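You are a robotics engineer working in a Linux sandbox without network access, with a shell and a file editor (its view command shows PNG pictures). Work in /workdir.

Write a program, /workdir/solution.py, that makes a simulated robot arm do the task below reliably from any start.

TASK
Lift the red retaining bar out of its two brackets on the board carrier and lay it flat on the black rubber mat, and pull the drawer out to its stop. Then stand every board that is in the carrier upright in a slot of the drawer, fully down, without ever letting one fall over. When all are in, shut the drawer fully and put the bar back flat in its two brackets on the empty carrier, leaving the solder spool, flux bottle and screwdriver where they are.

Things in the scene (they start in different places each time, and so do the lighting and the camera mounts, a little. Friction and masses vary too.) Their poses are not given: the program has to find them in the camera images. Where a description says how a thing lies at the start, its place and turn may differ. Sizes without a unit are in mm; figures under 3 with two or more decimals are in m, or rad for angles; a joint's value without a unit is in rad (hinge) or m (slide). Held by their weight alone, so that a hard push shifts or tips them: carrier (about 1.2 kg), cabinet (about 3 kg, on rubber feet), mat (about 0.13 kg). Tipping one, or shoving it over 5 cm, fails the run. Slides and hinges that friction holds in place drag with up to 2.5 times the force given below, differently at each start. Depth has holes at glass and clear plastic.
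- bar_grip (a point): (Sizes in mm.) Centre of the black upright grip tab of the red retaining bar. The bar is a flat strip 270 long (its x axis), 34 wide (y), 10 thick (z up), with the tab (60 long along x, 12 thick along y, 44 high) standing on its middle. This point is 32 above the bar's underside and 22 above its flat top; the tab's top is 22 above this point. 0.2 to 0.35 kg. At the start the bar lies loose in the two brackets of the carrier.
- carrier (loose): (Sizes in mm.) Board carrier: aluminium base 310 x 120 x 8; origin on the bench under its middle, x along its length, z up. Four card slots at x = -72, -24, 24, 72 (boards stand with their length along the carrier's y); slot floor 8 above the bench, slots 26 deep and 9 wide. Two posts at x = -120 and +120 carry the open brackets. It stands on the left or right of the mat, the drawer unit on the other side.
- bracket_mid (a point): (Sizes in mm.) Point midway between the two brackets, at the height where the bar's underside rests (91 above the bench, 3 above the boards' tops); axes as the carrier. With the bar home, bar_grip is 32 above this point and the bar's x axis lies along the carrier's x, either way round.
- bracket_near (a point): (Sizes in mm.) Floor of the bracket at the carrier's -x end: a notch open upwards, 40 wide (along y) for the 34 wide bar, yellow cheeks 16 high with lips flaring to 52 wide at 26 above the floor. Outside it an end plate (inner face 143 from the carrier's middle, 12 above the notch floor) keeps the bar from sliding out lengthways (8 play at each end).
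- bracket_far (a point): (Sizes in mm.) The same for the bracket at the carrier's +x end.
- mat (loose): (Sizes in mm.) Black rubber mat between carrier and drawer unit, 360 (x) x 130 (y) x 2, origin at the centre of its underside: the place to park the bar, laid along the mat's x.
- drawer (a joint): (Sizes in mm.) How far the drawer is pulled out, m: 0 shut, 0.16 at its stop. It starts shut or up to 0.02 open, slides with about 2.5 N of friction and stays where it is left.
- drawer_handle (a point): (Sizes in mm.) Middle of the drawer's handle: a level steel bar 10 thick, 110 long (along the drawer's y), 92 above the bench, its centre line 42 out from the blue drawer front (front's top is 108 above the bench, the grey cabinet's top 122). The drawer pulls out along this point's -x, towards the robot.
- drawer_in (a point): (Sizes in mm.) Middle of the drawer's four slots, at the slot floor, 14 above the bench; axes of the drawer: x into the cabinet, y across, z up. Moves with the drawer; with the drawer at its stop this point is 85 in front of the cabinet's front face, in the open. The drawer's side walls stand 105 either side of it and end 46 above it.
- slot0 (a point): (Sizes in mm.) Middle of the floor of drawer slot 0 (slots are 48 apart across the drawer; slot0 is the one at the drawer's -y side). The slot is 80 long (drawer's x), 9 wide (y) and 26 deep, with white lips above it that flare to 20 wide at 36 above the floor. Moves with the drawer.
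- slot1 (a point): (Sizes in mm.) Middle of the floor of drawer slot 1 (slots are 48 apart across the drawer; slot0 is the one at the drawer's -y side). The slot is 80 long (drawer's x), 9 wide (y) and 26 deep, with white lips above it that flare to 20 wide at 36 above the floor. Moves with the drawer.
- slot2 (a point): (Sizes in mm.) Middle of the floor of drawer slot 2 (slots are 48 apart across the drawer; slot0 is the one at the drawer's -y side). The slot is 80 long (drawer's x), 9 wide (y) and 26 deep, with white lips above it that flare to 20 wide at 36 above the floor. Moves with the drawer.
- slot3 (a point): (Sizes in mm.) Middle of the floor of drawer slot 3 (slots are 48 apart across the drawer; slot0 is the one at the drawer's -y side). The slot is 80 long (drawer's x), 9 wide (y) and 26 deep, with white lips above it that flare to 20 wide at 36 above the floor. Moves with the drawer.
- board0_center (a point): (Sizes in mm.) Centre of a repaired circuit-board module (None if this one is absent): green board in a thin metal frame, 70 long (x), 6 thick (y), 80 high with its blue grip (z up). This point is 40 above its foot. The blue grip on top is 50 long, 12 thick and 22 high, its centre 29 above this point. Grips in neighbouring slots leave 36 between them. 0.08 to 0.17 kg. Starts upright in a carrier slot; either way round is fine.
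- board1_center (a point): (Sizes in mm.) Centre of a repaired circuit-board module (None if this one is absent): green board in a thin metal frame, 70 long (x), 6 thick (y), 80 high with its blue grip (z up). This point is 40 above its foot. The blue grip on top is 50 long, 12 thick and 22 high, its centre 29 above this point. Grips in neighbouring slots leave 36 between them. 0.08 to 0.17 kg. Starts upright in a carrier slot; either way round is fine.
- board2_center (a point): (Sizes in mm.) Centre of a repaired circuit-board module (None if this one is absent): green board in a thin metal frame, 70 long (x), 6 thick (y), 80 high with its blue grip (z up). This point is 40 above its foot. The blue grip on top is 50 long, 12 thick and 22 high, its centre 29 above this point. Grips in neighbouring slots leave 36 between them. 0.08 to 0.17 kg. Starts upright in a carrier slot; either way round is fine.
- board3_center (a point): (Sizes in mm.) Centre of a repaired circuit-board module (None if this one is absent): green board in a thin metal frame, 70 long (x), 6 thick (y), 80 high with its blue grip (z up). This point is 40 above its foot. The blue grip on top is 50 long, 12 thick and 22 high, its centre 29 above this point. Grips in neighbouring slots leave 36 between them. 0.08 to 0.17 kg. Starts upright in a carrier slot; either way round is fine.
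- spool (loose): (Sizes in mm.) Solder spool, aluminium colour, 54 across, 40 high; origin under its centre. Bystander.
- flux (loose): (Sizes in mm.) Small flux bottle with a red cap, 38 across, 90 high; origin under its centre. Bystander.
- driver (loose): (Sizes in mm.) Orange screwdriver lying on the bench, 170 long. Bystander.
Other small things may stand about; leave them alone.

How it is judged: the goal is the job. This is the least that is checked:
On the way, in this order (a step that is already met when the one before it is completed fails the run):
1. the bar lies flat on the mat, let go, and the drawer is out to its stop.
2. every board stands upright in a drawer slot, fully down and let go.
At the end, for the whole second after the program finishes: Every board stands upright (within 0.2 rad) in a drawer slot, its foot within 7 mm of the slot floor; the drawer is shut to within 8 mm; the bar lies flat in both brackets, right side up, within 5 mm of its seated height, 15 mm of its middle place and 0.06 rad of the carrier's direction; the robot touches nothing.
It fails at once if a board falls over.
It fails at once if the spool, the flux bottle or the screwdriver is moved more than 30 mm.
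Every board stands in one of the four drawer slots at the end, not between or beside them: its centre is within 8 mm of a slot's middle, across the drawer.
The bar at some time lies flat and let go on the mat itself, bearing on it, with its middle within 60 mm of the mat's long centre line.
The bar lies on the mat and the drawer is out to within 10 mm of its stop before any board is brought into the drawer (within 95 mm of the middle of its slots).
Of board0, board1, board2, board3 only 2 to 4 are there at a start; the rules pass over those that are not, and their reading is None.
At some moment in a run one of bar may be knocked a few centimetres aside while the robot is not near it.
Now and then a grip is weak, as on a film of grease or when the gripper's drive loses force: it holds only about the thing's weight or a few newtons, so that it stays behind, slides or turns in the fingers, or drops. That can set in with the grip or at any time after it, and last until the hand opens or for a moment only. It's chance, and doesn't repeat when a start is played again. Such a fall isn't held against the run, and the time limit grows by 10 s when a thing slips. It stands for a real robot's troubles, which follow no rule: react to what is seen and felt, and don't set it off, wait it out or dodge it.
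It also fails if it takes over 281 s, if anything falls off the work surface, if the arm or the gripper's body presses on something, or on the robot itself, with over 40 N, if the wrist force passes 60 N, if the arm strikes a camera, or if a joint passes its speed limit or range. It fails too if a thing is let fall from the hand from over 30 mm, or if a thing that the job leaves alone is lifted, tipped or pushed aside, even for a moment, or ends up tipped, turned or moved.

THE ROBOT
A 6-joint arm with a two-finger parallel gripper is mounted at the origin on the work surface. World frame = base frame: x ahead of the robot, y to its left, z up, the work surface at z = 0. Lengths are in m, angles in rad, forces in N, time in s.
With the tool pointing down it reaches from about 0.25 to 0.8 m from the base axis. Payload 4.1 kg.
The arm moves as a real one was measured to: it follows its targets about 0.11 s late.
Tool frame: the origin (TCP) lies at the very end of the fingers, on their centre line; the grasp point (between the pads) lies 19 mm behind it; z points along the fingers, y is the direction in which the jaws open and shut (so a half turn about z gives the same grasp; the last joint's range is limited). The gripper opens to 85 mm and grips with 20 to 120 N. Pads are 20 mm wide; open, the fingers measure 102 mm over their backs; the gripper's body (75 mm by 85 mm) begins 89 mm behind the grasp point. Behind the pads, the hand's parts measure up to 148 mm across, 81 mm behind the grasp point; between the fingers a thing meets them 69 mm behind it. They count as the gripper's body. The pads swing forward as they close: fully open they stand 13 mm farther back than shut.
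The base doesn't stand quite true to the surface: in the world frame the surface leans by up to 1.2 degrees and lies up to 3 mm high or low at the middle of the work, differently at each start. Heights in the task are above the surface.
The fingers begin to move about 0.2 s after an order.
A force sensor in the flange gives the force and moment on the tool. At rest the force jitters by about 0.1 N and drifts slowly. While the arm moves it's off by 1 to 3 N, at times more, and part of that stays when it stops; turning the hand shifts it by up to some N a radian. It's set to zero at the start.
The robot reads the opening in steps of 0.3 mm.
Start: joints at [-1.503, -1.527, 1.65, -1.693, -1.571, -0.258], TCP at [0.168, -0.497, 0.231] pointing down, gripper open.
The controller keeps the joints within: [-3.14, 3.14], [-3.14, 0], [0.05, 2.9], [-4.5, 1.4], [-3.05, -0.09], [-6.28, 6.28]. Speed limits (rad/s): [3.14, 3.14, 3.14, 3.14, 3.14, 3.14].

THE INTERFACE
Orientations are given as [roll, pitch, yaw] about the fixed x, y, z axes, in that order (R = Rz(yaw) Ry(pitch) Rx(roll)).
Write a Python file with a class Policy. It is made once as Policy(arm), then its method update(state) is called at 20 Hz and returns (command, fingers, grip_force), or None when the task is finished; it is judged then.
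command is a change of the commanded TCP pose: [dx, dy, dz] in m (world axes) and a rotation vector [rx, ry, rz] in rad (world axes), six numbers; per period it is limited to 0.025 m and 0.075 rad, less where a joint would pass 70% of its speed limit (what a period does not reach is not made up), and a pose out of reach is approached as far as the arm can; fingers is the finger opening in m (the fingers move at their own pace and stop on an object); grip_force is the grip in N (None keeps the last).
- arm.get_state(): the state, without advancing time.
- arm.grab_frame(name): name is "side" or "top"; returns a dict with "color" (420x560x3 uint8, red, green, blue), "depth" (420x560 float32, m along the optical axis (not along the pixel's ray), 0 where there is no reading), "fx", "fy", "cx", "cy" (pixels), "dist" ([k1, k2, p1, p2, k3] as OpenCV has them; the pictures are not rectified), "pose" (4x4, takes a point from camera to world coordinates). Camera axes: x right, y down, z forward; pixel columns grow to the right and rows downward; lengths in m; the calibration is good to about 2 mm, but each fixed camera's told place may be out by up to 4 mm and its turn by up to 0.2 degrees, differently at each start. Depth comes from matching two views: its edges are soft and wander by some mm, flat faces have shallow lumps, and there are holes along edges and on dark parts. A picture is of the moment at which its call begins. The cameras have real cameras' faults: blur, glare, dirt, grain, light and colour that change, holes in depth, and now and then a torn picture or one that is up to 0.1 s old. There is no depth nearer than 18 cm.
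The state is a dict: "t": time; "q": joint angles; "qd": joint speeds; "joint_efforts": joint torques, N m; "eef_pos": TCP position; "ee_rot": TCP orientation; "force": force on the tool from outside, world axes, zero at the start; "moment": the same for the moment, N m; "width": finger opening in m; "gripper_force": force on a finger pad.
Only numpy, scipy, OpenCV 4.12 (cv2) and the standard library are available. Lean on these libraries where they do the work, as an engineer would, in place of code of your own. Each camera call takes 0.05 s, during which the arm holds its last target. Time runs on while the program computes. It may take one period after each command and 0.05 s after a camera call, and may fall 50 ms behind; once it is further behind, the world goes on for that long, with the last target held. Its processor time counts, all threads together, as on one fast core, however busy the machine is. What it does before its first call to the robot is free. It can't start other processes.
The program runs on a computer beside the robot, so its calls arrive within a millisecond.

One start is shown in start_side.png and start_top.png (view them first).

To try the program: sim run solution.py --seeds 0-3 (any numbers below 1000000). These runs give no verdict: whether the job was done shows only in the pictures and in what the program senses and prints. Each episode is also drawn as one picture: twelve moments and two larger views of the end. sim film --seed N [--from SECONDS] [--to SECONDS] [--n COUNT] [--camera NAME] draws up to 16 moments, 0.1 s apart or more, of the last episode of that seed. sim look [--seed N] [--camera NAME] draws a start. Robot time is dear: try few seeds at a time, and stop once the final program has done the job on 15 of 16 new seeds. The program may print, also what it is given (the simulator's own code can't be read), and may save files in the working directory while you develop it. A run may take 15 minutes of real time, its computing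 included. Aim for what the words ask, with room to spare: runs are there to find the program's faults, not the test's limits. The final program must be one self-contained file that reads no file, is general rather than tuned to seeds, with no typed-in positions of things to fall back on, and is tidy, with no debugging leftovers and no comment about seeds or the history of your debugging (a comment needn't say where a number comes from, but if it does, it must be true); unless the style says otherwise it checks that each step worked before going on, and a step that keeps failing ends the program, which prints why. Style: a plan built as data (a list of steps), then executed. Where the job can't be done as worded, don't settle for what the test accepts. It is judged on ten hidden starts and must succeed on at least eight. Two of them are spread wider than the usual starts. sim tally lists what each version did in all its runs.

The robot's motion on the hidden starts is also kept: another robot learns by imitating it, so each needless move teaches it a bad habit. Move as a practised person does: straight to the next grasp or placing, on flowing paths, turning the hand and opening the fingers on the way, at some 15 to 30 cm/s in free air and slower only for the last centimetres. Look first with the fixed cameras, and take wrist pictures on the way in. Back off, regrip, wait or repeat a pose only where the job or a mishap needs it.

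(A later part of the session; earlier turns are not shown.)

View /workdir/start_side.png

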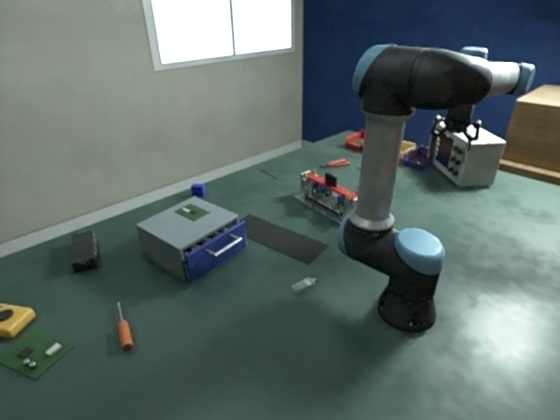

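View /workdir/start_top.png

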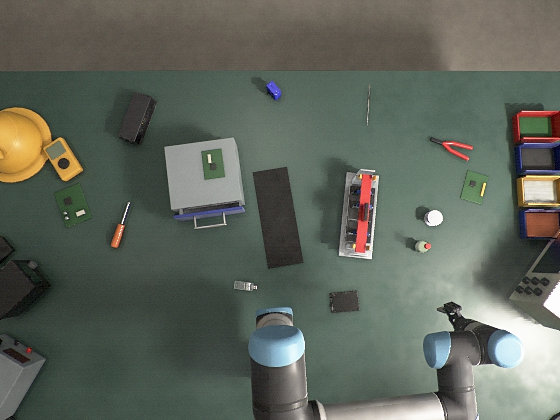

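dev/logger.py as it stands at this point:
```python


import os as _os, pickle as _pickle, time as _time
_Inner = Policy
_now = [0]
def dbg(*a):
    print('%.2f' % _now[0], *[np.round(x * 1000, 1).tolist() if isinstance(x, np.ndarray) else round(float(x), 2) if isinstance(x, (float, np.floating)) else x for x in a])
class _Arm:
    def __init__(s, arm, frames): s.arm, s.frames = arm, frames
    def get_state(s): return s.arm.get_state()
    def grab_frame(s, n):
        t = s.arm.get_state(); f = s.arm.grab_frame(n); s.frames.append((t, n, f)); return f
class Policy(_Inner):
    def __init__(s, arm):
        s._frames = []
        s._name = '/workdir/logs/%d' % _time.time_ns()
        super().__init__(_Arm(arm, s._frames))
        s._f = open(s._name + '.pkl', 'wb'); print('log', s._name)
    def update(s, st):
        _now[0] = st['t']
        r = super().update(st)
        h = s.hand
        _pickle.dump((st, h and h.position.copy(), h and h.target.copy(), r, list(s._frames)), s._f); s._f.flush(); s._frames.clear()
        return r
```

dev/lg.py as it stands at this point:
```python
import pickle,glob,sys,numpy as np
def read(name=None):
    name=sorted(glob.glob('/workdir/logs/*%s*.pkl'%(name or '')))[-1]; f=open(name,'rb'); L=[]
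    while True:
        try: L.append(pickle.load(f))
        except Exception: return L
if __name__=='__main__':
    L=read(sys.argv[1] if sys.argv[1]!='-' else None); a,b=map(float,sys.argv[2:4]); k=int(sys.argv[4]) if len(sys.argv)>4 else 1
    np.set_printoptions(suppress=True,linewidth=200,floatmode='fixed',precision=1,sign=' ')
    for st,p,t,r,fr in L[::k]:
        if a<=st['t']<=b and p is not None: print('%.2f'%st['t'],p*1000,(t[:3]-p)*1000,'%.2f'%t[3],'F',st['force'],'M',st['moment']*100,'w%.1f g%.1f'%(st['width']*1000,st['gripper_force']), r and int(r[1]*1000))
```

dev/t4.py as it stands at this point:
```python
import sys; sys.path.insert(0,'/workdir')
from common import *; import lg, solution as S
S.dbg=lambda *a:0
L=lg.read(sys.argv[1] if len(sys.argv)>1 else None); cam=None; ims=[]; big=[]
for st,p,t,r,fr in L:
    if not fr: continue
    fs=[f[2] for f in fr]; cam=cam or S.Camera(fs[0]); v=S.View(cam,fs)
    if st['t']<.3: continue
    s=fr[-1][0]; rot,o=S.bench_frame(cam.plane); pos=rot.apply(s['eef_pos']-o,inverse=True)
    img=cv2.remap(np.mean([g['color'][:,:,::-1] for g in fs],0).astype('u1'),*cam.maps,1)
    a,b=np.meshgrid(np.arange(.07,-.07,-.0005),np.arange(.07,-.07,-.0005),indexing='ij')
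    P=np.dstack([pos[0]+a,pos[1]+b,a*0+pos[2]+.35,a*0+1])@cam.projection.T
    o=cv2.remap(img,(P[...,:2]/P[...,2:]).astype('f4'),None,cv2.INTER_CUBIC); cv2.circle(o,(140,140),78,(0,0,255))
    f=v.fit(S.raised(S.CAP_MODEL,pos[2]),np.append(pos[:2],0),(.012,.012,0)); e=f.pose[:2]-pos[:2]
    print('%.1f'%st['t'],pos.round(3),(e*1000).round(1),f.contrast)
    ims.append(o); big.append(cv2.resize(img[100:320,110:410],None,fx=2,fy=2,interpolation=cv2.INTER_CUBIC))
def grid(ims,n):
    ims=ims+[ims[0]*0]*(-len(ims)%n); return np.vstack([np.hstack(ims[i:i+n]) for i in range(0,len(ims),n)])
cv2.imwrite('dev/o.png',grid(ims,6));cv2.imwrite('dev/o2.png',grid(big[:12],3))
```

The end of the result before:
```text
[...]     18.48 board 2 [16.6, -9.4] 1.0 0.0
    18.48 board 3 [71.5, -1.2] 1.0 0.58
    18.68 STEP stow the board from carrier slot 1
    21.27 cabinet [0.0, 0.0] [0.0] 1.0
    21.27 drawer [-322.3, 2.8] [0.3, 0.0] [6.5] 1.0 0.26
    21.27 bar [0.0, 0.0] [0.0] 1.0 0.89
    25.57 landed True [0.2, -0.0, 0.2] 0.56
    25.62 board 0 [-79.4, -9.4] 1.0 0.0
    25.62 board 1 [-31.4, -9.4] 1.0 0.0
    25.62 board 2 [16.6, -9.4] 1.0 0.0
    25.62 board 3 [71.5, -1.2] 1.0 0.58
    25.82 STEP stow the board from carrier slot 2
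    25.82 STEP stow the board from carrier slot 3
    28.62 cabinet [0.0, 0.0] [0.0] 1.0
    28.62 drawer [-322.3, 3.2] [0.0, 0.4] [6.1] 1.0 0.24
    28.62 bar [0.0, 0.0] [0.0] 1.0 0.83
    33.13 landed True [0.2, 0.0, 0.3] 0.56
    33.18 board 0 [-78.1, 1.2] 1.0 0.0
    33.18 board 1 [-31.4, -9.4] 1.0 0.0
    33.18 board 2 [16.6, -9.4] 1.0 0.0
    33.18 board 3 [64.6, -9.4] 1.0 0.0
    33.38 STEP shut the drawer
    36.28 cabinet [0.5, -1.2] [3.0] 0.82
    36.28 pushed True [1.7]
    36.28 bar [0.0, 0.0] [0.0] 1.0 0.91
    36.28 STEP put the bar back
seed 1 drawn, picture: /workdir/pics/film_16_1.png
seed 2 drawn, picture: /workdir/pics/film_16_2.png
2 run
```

```bash
cd /workdir; python3 - <<'E'
s=open('dev/logger.py').read()
s=s.replace("list(s._frames)), s._f)","s._save()), s._f)")
s+='''    def _save(s):
        if not s._frames: return None
        n = '%s_%06.2f.fr' % (s._name, _now[0]); _pickle.dump(s._frames, open(n, 'wb')); return n
'''
open('dev/logger.py','w').write(s)
s=open('dev/lg.py').read()
s=s.replace("if __name__","def frames(n): return n if not isinstance(n,str) else pickle.load(open(n,'rb'))\nif __name__")
open('dev/lg.py','w').write(s)
E
sed -i 's/if not fr: continue/if not fr: continue\n    fr=lg.frames(fr)/' dev/t4.py dev/t5.py
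python3 dev/lg.py 7879 4.5 6.4; python3 dev/lg.py 8164 33.3 36.5 2;  python3 dev/lg.py 8164 10.5 11.5
```

```text
4.50 [ 473.3  305.6  115.4] [ 0.2 -0.1 -2.4] 0.13 F [ 2.2  5.5  0.2] M [ 1.0 -7.6  7.3] w43.9 g0.0 44
4.55 [ 473.4  305.5  114.0] [ 0.1 -0.0 -1.0] 0.13 F [ 1.9  6.3 -0.3] M [ 1.0 -4.1 11.0] w43.9 g0.0 44
4.60 [ 473.4  305.5  113.3] [ 0.1  0.0 -0.3] 0.13 F [ 1.7  5.9  0.1] M [ 2.8 -5.3 11.8] w43.9 g0.0 0
4.65 [ 473.5  305.5  113.0] [ 0.0  0.0 -0.0] 0.13 F [ 1.4  5.4  0.6] M [ 3.1 -6.2 10.0] w43.9 g0.0 0
4.85 [ 473.5  305.5  113.0] [ 0.0  0.0  0.0] 0.13 F [ 1.6  6.1  0.3] M [ 0.9 -3.8 10.2] w38.0 g0.0 0
4.90 [ 473.5  305.5  113.0] [ 0.0  0.0 -0.0] 0.13 F [ 1.3  5.9  0.7] M [ 1.2 -6.1 10.7] w30.6 g0.0 0
4.95 [ 473.5  305.5  113.0] [ 0.0  0.0 -0.0] 0.13 F [ 1.5  5.8  0.5] M [ 1.5 -5.0 11.0] w23.1 g0.0 0
5.00 [ 473.5  305.5  113.0] [ 0.0  0.0 -0.0] 0.13 F [ 1.3  5.7  0.5] M [ 1.3 -3.9  8.6] w15.7 g0.0 0
5.05 [ 473.6  305.5  113.2] [-0.1 -0.0 -0.2] 0.13 F [ 1.0  6.2  1.2] M [-6.7  5.3  8.5] w10.5 g26.8 0
5.10 [ 473.6  305.5  113.2] [-0.1 -0.0  1.1] 0.13 F [ 1.3  6.7  2.5] M [-0.6  2.7  8.0] w10.5 g27.0 0
5.15 [ 473.6  305.5  113.2] [-0.1 -0.0  3.7] 0.13 F [ 2.1  6.6  1.5] M [  3.3 -21.6   7.6] w10.5 g26.9 0
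5.20 [ 473.4  305.4  113.5] [ 0.1  0.0  8.3] 0.13 F [ 1.6  6.4 -2.8] M [ 0.5 -3.2 10.7] w10.5 g26.5 0
5.25 [ 473.3  305.4  114.7] [  0.3   0.1  13.9] 0.13 F [ 1.3  6.7 -3.1] M [ 3.8 -6.0 12.0] w10.5 g25.7 0
5.30 [ 473.2  305.4  117.6] [  0.3   0.1  19.7] 0.13 F [ 1.1  5.7 -2.8] M [ 2.8 -5.4  8.8] w10.5 g24.3 0
5.35 [ 473.2  305.4  122.3] [  0.3   0.1  22.6] 0.13 F [ 1.5  4.7 -3.3] M [ 1.0 -4.9  8.0] w10.3 g24.3 0
5.40 [ 473.3  305.4  128.8] [ 1.1 -1.0 22.2] 0.13 F [ 1.5  5.1 -2.4] M [-0.5 -4.4  8.4] w10.0 g24.4 0
5.45 [ 473.5  305.4  136.2] [ 3.6 -4.7 20.3] 0.13 F [ 1.2  5.9 -2.3] M [11.8 -0.7  7.8] w9.8 g24.3 0
5.50 [ 473.9  305.0  143.4] [  7.6 -10.5  17.8] 0.14 F [ 1.0  6.0 -0.2] M [ 11.9   2.9   9.4] w4.1 g0.0 0
5.55 [ 475.3  303.3  149.9] [ 6.2 -8.8 11.3] 0.14 F [ 1.1  6.9  0.1] M [ 17.4   8.1   8.7] w0.0 g0.0 0
5.60 [ 477.9  299.9  155.4] [ 3.7 -5.4  5.8] 0.14 F [ 0.7  6.5  0.3] M [-5.4 -8.7  9.4] w0.0 g0.0 0
5.65 [ 480.2  297.0  159.0] [ 1.4 -2.4  2.3] 0.14 F [ 2.1  5.4 -0.3] M [ -8.4 -10.1   9.1] w0.0 g0.0 0
5.70 [ 481.2  295.5  160.5] [ 0.4 -1.0  0.8] 0.14 F [ 1.6  5.4  0.2] M [-4.0 -8.9 10.7] w0.0 g0.0 0
5.75 [ 481.5  294.9  161.0] [ 0.1 -0.4  0.3] 0.14 F [ 1.7  6.0  0.2] M [ 0.2 -6.2 11.6] w0.0 g0.0 34
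5.80 [ 481.6  294.6  161.2] [ 0.0 -0.1  0.1] 0.14 F [ 1.6  5.6  0.1] M [ 0.8 -5.1 10.0] w0.0 g0.0 34
5.85 [ 481.6  294.5  161.2] [-0.0 -0.0  0.0] 0.14 F [ 1.4  5.7 -0.0] M [ 2.1 -6.0  8.5] w0.0 g0.0 34
5.90 [ 481.6  294.5  161.2] [-0.0 -0.0  0.0] 0.14 F [ 1.3  5.8 -0.0] M [ 1.8 -4.9 11.0] w0.0 g0.0 34
5.95 [ 481.6  294.5  161.2] [ 0.0  0.0  0.0] 0.14 F [ 1.1  6.0 -0.3] M [ 1.8 -5.0 10.6] w0.0 g0.0 34
6.00 [ 481.6  294.5  161.3] [-0.0  0.0 -0.0] 0.14 F [ 0.8  5.6  0.0] M [ 0.9 -5.7  8.2] w5.9 g0.0 34
6.05 [ 481.6  294.5  161.2] [ 0.0  0.0  0.0] 0.14 F [ 1.2  6.1 -0.1] M [ 1.5 -4.0  8.3] w13.4 g0.0 34
6.10 [ 481.6  294.5  161.2] [-0.0 -0.0  1.0] 0.14 F [ 1.1  5.9  0.2] M [ 1.8 -4.9  9.9] w20.8 g0.0 34
6.15 [ 481.6  294.5  161.3] [-0.2 -0.2  3.7] 0.14 F [ 1.1  5.9 -0.1] M [ 2.5 -4.7 10.3] w28.5 g0.0 34
6.20 [ 481.5  294.5  161.6] [-0.8 -0.9  7.9] 0.14 F [ 0.7  6.4 -0.4] M [ 3.4 -4.1 10.1] w33.7 g0.0 34
6.25 [ 481.4  294.4  163.0] [-2.5 -3.0 12.5] 0.14 F [ 1.2  6.7 -0.7] M [ 3.8 -4.9 11.0] w33.9 g0.0 34
6.30 [ 481.0  294.0  165.7] [-5.8 -6.9 16.0] 0.14 F [ 1.6  6.6 -1.7] M [ 8.9 -7.0  9.9] w33.9 g0.0 34
6.35 [ 480.0  292.8  169.9] [-10.5 -12.2  17.4] 0.14 F [ 1.5  6.1 -1.7] M [11.3 -9.4  9.6] w33.9 g0.0 34
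6.40 [ 477.9  290.3  175.2] [-15.8 -18.2  16.7] 0.14 F [ 2.1  7.7 -0.1] M [ 15.3 -15.3  10.5] w33.9 g0.0 34
33.38 [ 576.1  198.6   66.7] [-0.1 -0.0  1.3] 3.01 F [-3.4 -1.0 -0.1] M [-1.4 -1.8  5.9] w16.7 g0.0 34
33.48 [ 576.0  198.6   67.1] [ 0.1  0.0  8.3] 3.01 F [-3.0 -0.7 -0.7] M [-2.2 -0.0  4.2] w31.6 g0.0 34
33.58 [ 575.9  198.6   71.3] [  0.2   0.1  19.7] 3.01 F [-3.1 -0.7 -0.5] M [-2.3 -3.8  4.3] w33.9 g0.0 34
33.68 [ 575.9  198.6   82.6] [-1.4  0.0 28.0] 3.01 F [-2.8 -0.8 -1.4] M [-4.7 -1.9  3.3] w33.9 g0.0 34
33.78 [ 575.4  198.6  100.1] [-12.2  -0.3  25.8] 3.01 F [-2.8 -0.1 -0.5] M [ -4.5 -12.0   3.2] w33.9 g0.0 34
33.88 [ 569.1  198.4  117.3] [-28.9  -0.7  18.6] 3.01 F [-1.8 -0.5 -0.3] M [ -2.1 -20.6   3.3] w33.9 g0.0 34
33.98 [ 552.4  198.0  130.2] [-39.5  -0.9   9.4] 3.01 F [-0.7 -0.9  0.5] M [ -4.5 -13.3   4.2] w33.9 g0.0 34
34.08 [ 527.6  197.5  137.4] [-42.5  -1.0   2.3] 3.01 F [-1.9  0.6  0.9] M [-4.2 -5.5  2.8] w33.9 g0.0 34
34.18 [ 500.4  196.9  139.7] [-42.7  -1.1  -3.5] 3.01 F [-2.6  0.2  0.6] M [-2.5 -1.2  3.8] w33.9 g0.0 34
34.28 [ 473.0  196.3  138.3] [-38.9  -1.0 -11.7] 3.01 F [-1.5 -0.2  1.8] M [-1.2  1.8  3.8] w33.9 g0.0 34
34.38 [ 447.4  195.7  131.9] [-25.2  -0.7 -20.2] 3.01 F [-3.4 -0.5  1.1] M [-2.4 15.1  3.5] w33.9 g0.0 34
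34.48 [ 429.7  195.3  119.9] [ -9.5  -0.4 -21.9] 3.01 F [-3.7 -1.1 -0.3] M [-3.2 19.3  4.1] w33.9 g0.0 34
34.58 [ 422.2  195.1  105.5] [ -0.7  -0.3 -17.3] 3.01 F [-3.8  0.1 -0.1] M [-2.4 10.3  5.4] w33.9 g0.0 34
34.68 [ 421.2  194.9   93.9] [  5.8  -0.9 -13.3] 3.01 F [-3.3 -0.5 -0.6] M [-3.5  4.7  4.4] w33.9 g0.0 34
34.78 [ 424.1  194.5   84.9] [ 9.1 -1.3 -4.9] 3.01 F [-3.7 -1.7 -0.6] M [-0.8  5.2  6.2] w33.9 g0.0 34
34.88 [ 429.9  193.6   80.8] [ 9.8 -1.3 -0.8] 3.01 F [-3.4 -1.1 -0.4] M [-2.9 -3.3  4.2] w33.9 g0.0 34
34.98 [ 435.6  192.8   80.0] [17.4 -2.4 -0.0] 3.01 F [-9.8  0.6  5.0] M [ -2.5 154.3   0.7] w33.9 g2.6 34
35.08 [ 445.7  191.5   80.0] [23.1 -3.2 -0.0] 3.01 F [-8.9 -0.2  3.3] M [ -7.0 153.4  -0.5] w33.9 g2.5 34
35.18 [ 460.0  189.6   80.0] [24.4 -3.5 -0.0] 3.01 F [-7.1  0.4  1.9] M [  2.6 129.4  -1.2] w33.9 g2.2 34
35.28 [ 475.5  187.5   80.0] [24.6 -3.5 -0.0] 3.01 F [-7.4 -0.9  2.7] M [  17.3  123.4    1.3] w33.9 g2.2 34
35.38 [ 491.1  185.4   80.0] [24.7 -3.6 -0.0] 3.01 F [-8.1  0.8  2.5] M [  26.5  120.4    1.1] w33.9 g2.2 34
35.48 [ 506.7  183.3   80.0] [24.7 -3.6  0.0] 3.01 F [-7.4  1.3  2.1] M [  37.6  120.4    3.4] w33.9 g2.2 34
35.58 [ 522.4  181.2   80.0] [24.7 -3.6  0.0] 3.01 F [-7.5  1.4  1.6] M [  48.0  119.6    1.4] w33.9 g2.2 34
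35.68 [ 538.1  179.0   80.0] [24.7 -3.7  0.0] 3.01 F [-6.3  1.7  1.3] M [  56.9  119.4    1.4] w33.9 g2.2 34
35.78 [ 553.7  176.9   79.9] [24.2 -3.6  0.1] 3.01 F [-6.5  2.1  2.7] M [  67.0  114.8    2.0] w33.9 g2.2 34
35.88 [ 569.2  174.8   79.9] [17.9 -2.8  0.1] 3.01 F [-5.7  1.4  1.1] M [ 72.8  94.3   1.9] w33.9 g1.9 34
35.98 [ 581.4  173.2   79.9] [ 8.6 -1.5  0.1] 3.01 F [-4.9  2.7  1.2] M [ 80.4  62.7   3.2] w33.9 g1.5 34
36.08 [ 587.6  172.3   79.9] [ 4.9 -1.0  0.1] 3.01 F [-6.2  2.7  1.1] M [ 84.0  81.0   3.2] w33.9 g1.7 34
36.18 [ 590.7  171.9   79.9] [ 4.0 -0.9  0.1] 3.01 F [-6.9  2.7  1.7] M [ 82.7  94.1   3.7] w33.9 g1.9 34
36.28 [ 591.8  172.0   79.9] [ 0.1 -0.2  1.3] 3.01 F [-21.2   3.2  10.9] M [  90.4  523.7    4.6] w33.9 g9.3 44
10.54 [ 463.4  192.1   77.3] [-8.2  1.6 -0.3] 1.43 F [-0.0 -3.5  0.3] M [-150.6  -60.5    1.5] w8.0 g22.0 0
10.59 [ 459.9  192.6   77.3] [-5.9  1.3 -0.3] 1.43 F [ 0.4 -3.7  0.5] M [-154.1  -67.3    2.3] w8.0 g22.0 0
10.64 [ 457.7  192.9   77.3] [-4.9  1.1 -0.3] 1.43 F [ 1.3 -3.3  0.1] M [-153.4  -78.0    1.8] w8.0 g22.0 0
10.69 [ 456.1  193.1   77.3] [-4.5  1.1 -0.3] 1.43 F [ 2.1 -2.8  1.0] M [-152.8  -84.2    3.2] w8.0 g22.0 0
10.74 [ 454.7  193.3   77.3] [-4.4  1.1 -0.3] 1.43 F [ 1.5 -3.4  0.3] M [-149.8  -88.3    0.8] w8.0 g22.0 0
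10.79 [ 453.4  193.5   77.3] [-4.4  1.1 -0.3] 1.43 F [ 1.1 -3.7  1.0] M [-148.7  -92.2    0.5] w8.0 g22.0 0
10.84 [ 452.2  193.7   77.3] [-4.4  1.1 -0.3] 1.43 F [ 0.9 -4.3  1.3] M [-145.9  -91.8    0.5] w8.0 g22.0 0
10.89 [ 451.0  193.8   77.3] [-4.0  1.0 -0.3] 1.43 F [ 1.4 -4.0  1.7] M [-148.0  -90.4    0.4] w8.0 g22.1 0
10.94 [ 449.8  194.0   77.3] [-3.4  0.9 -0.3] 1.43 F [ 1.3 -4.0  1.3] M [-149.7  -86.9    1.2] w8.0 g22.1 0
10.99 [ 448.7  194.1   77.3] [-2.9  0.9 -0.3] 1.43 F [ 1.6 -4.3  1.6] M [-149.2  -85.4   -0.8] w8.0 g22.1 0
11.04 [ 447.8  194.3   77.3] [-2.0  0.7 -0.3] 1.43 F [ 1.2 -3.8  1.6] M [-149.6  -86.6   -0.6] w8.0 g22.1 0
11.09 [ 447.1  194.4   77.3] [-1.3  0.7 -0.3] 1.43 F [ 1.2 -3.6  2.0] M [-153.2  -85.5    0.6] w8.0 g22.1 0
11.14 [ 446.6  194.4   77.3] [-0.9  0.6 -0.3] 1.43 F [ 1.9 -3.2  1.1] M [-146.8 -111.6    1.5] w8.0 g22.0 0
11.19 [ 446.6  194.4   77.3] [-0.8  0.6 -0.3] 1.43 F [ 3.9 -3.5  0.1] M [-148.4 -165.8    1.1] w8.0 g21.9 34
11.24 [ 447.9  194.4   77.3] [-0.8  0.6 -0.3] 1.43 F [ 4.3 -3.3  0.1] M [-149.7 -176.7    0.4] w8.0 g21.9 34
11.50 [ 447.1  195.0   77.0] [-0.0  0.1  1.3] 1.43 F [-2.2  0.8  0.1] M [-3.8  0.1 -0.2] w22.6 g0.0 34
```

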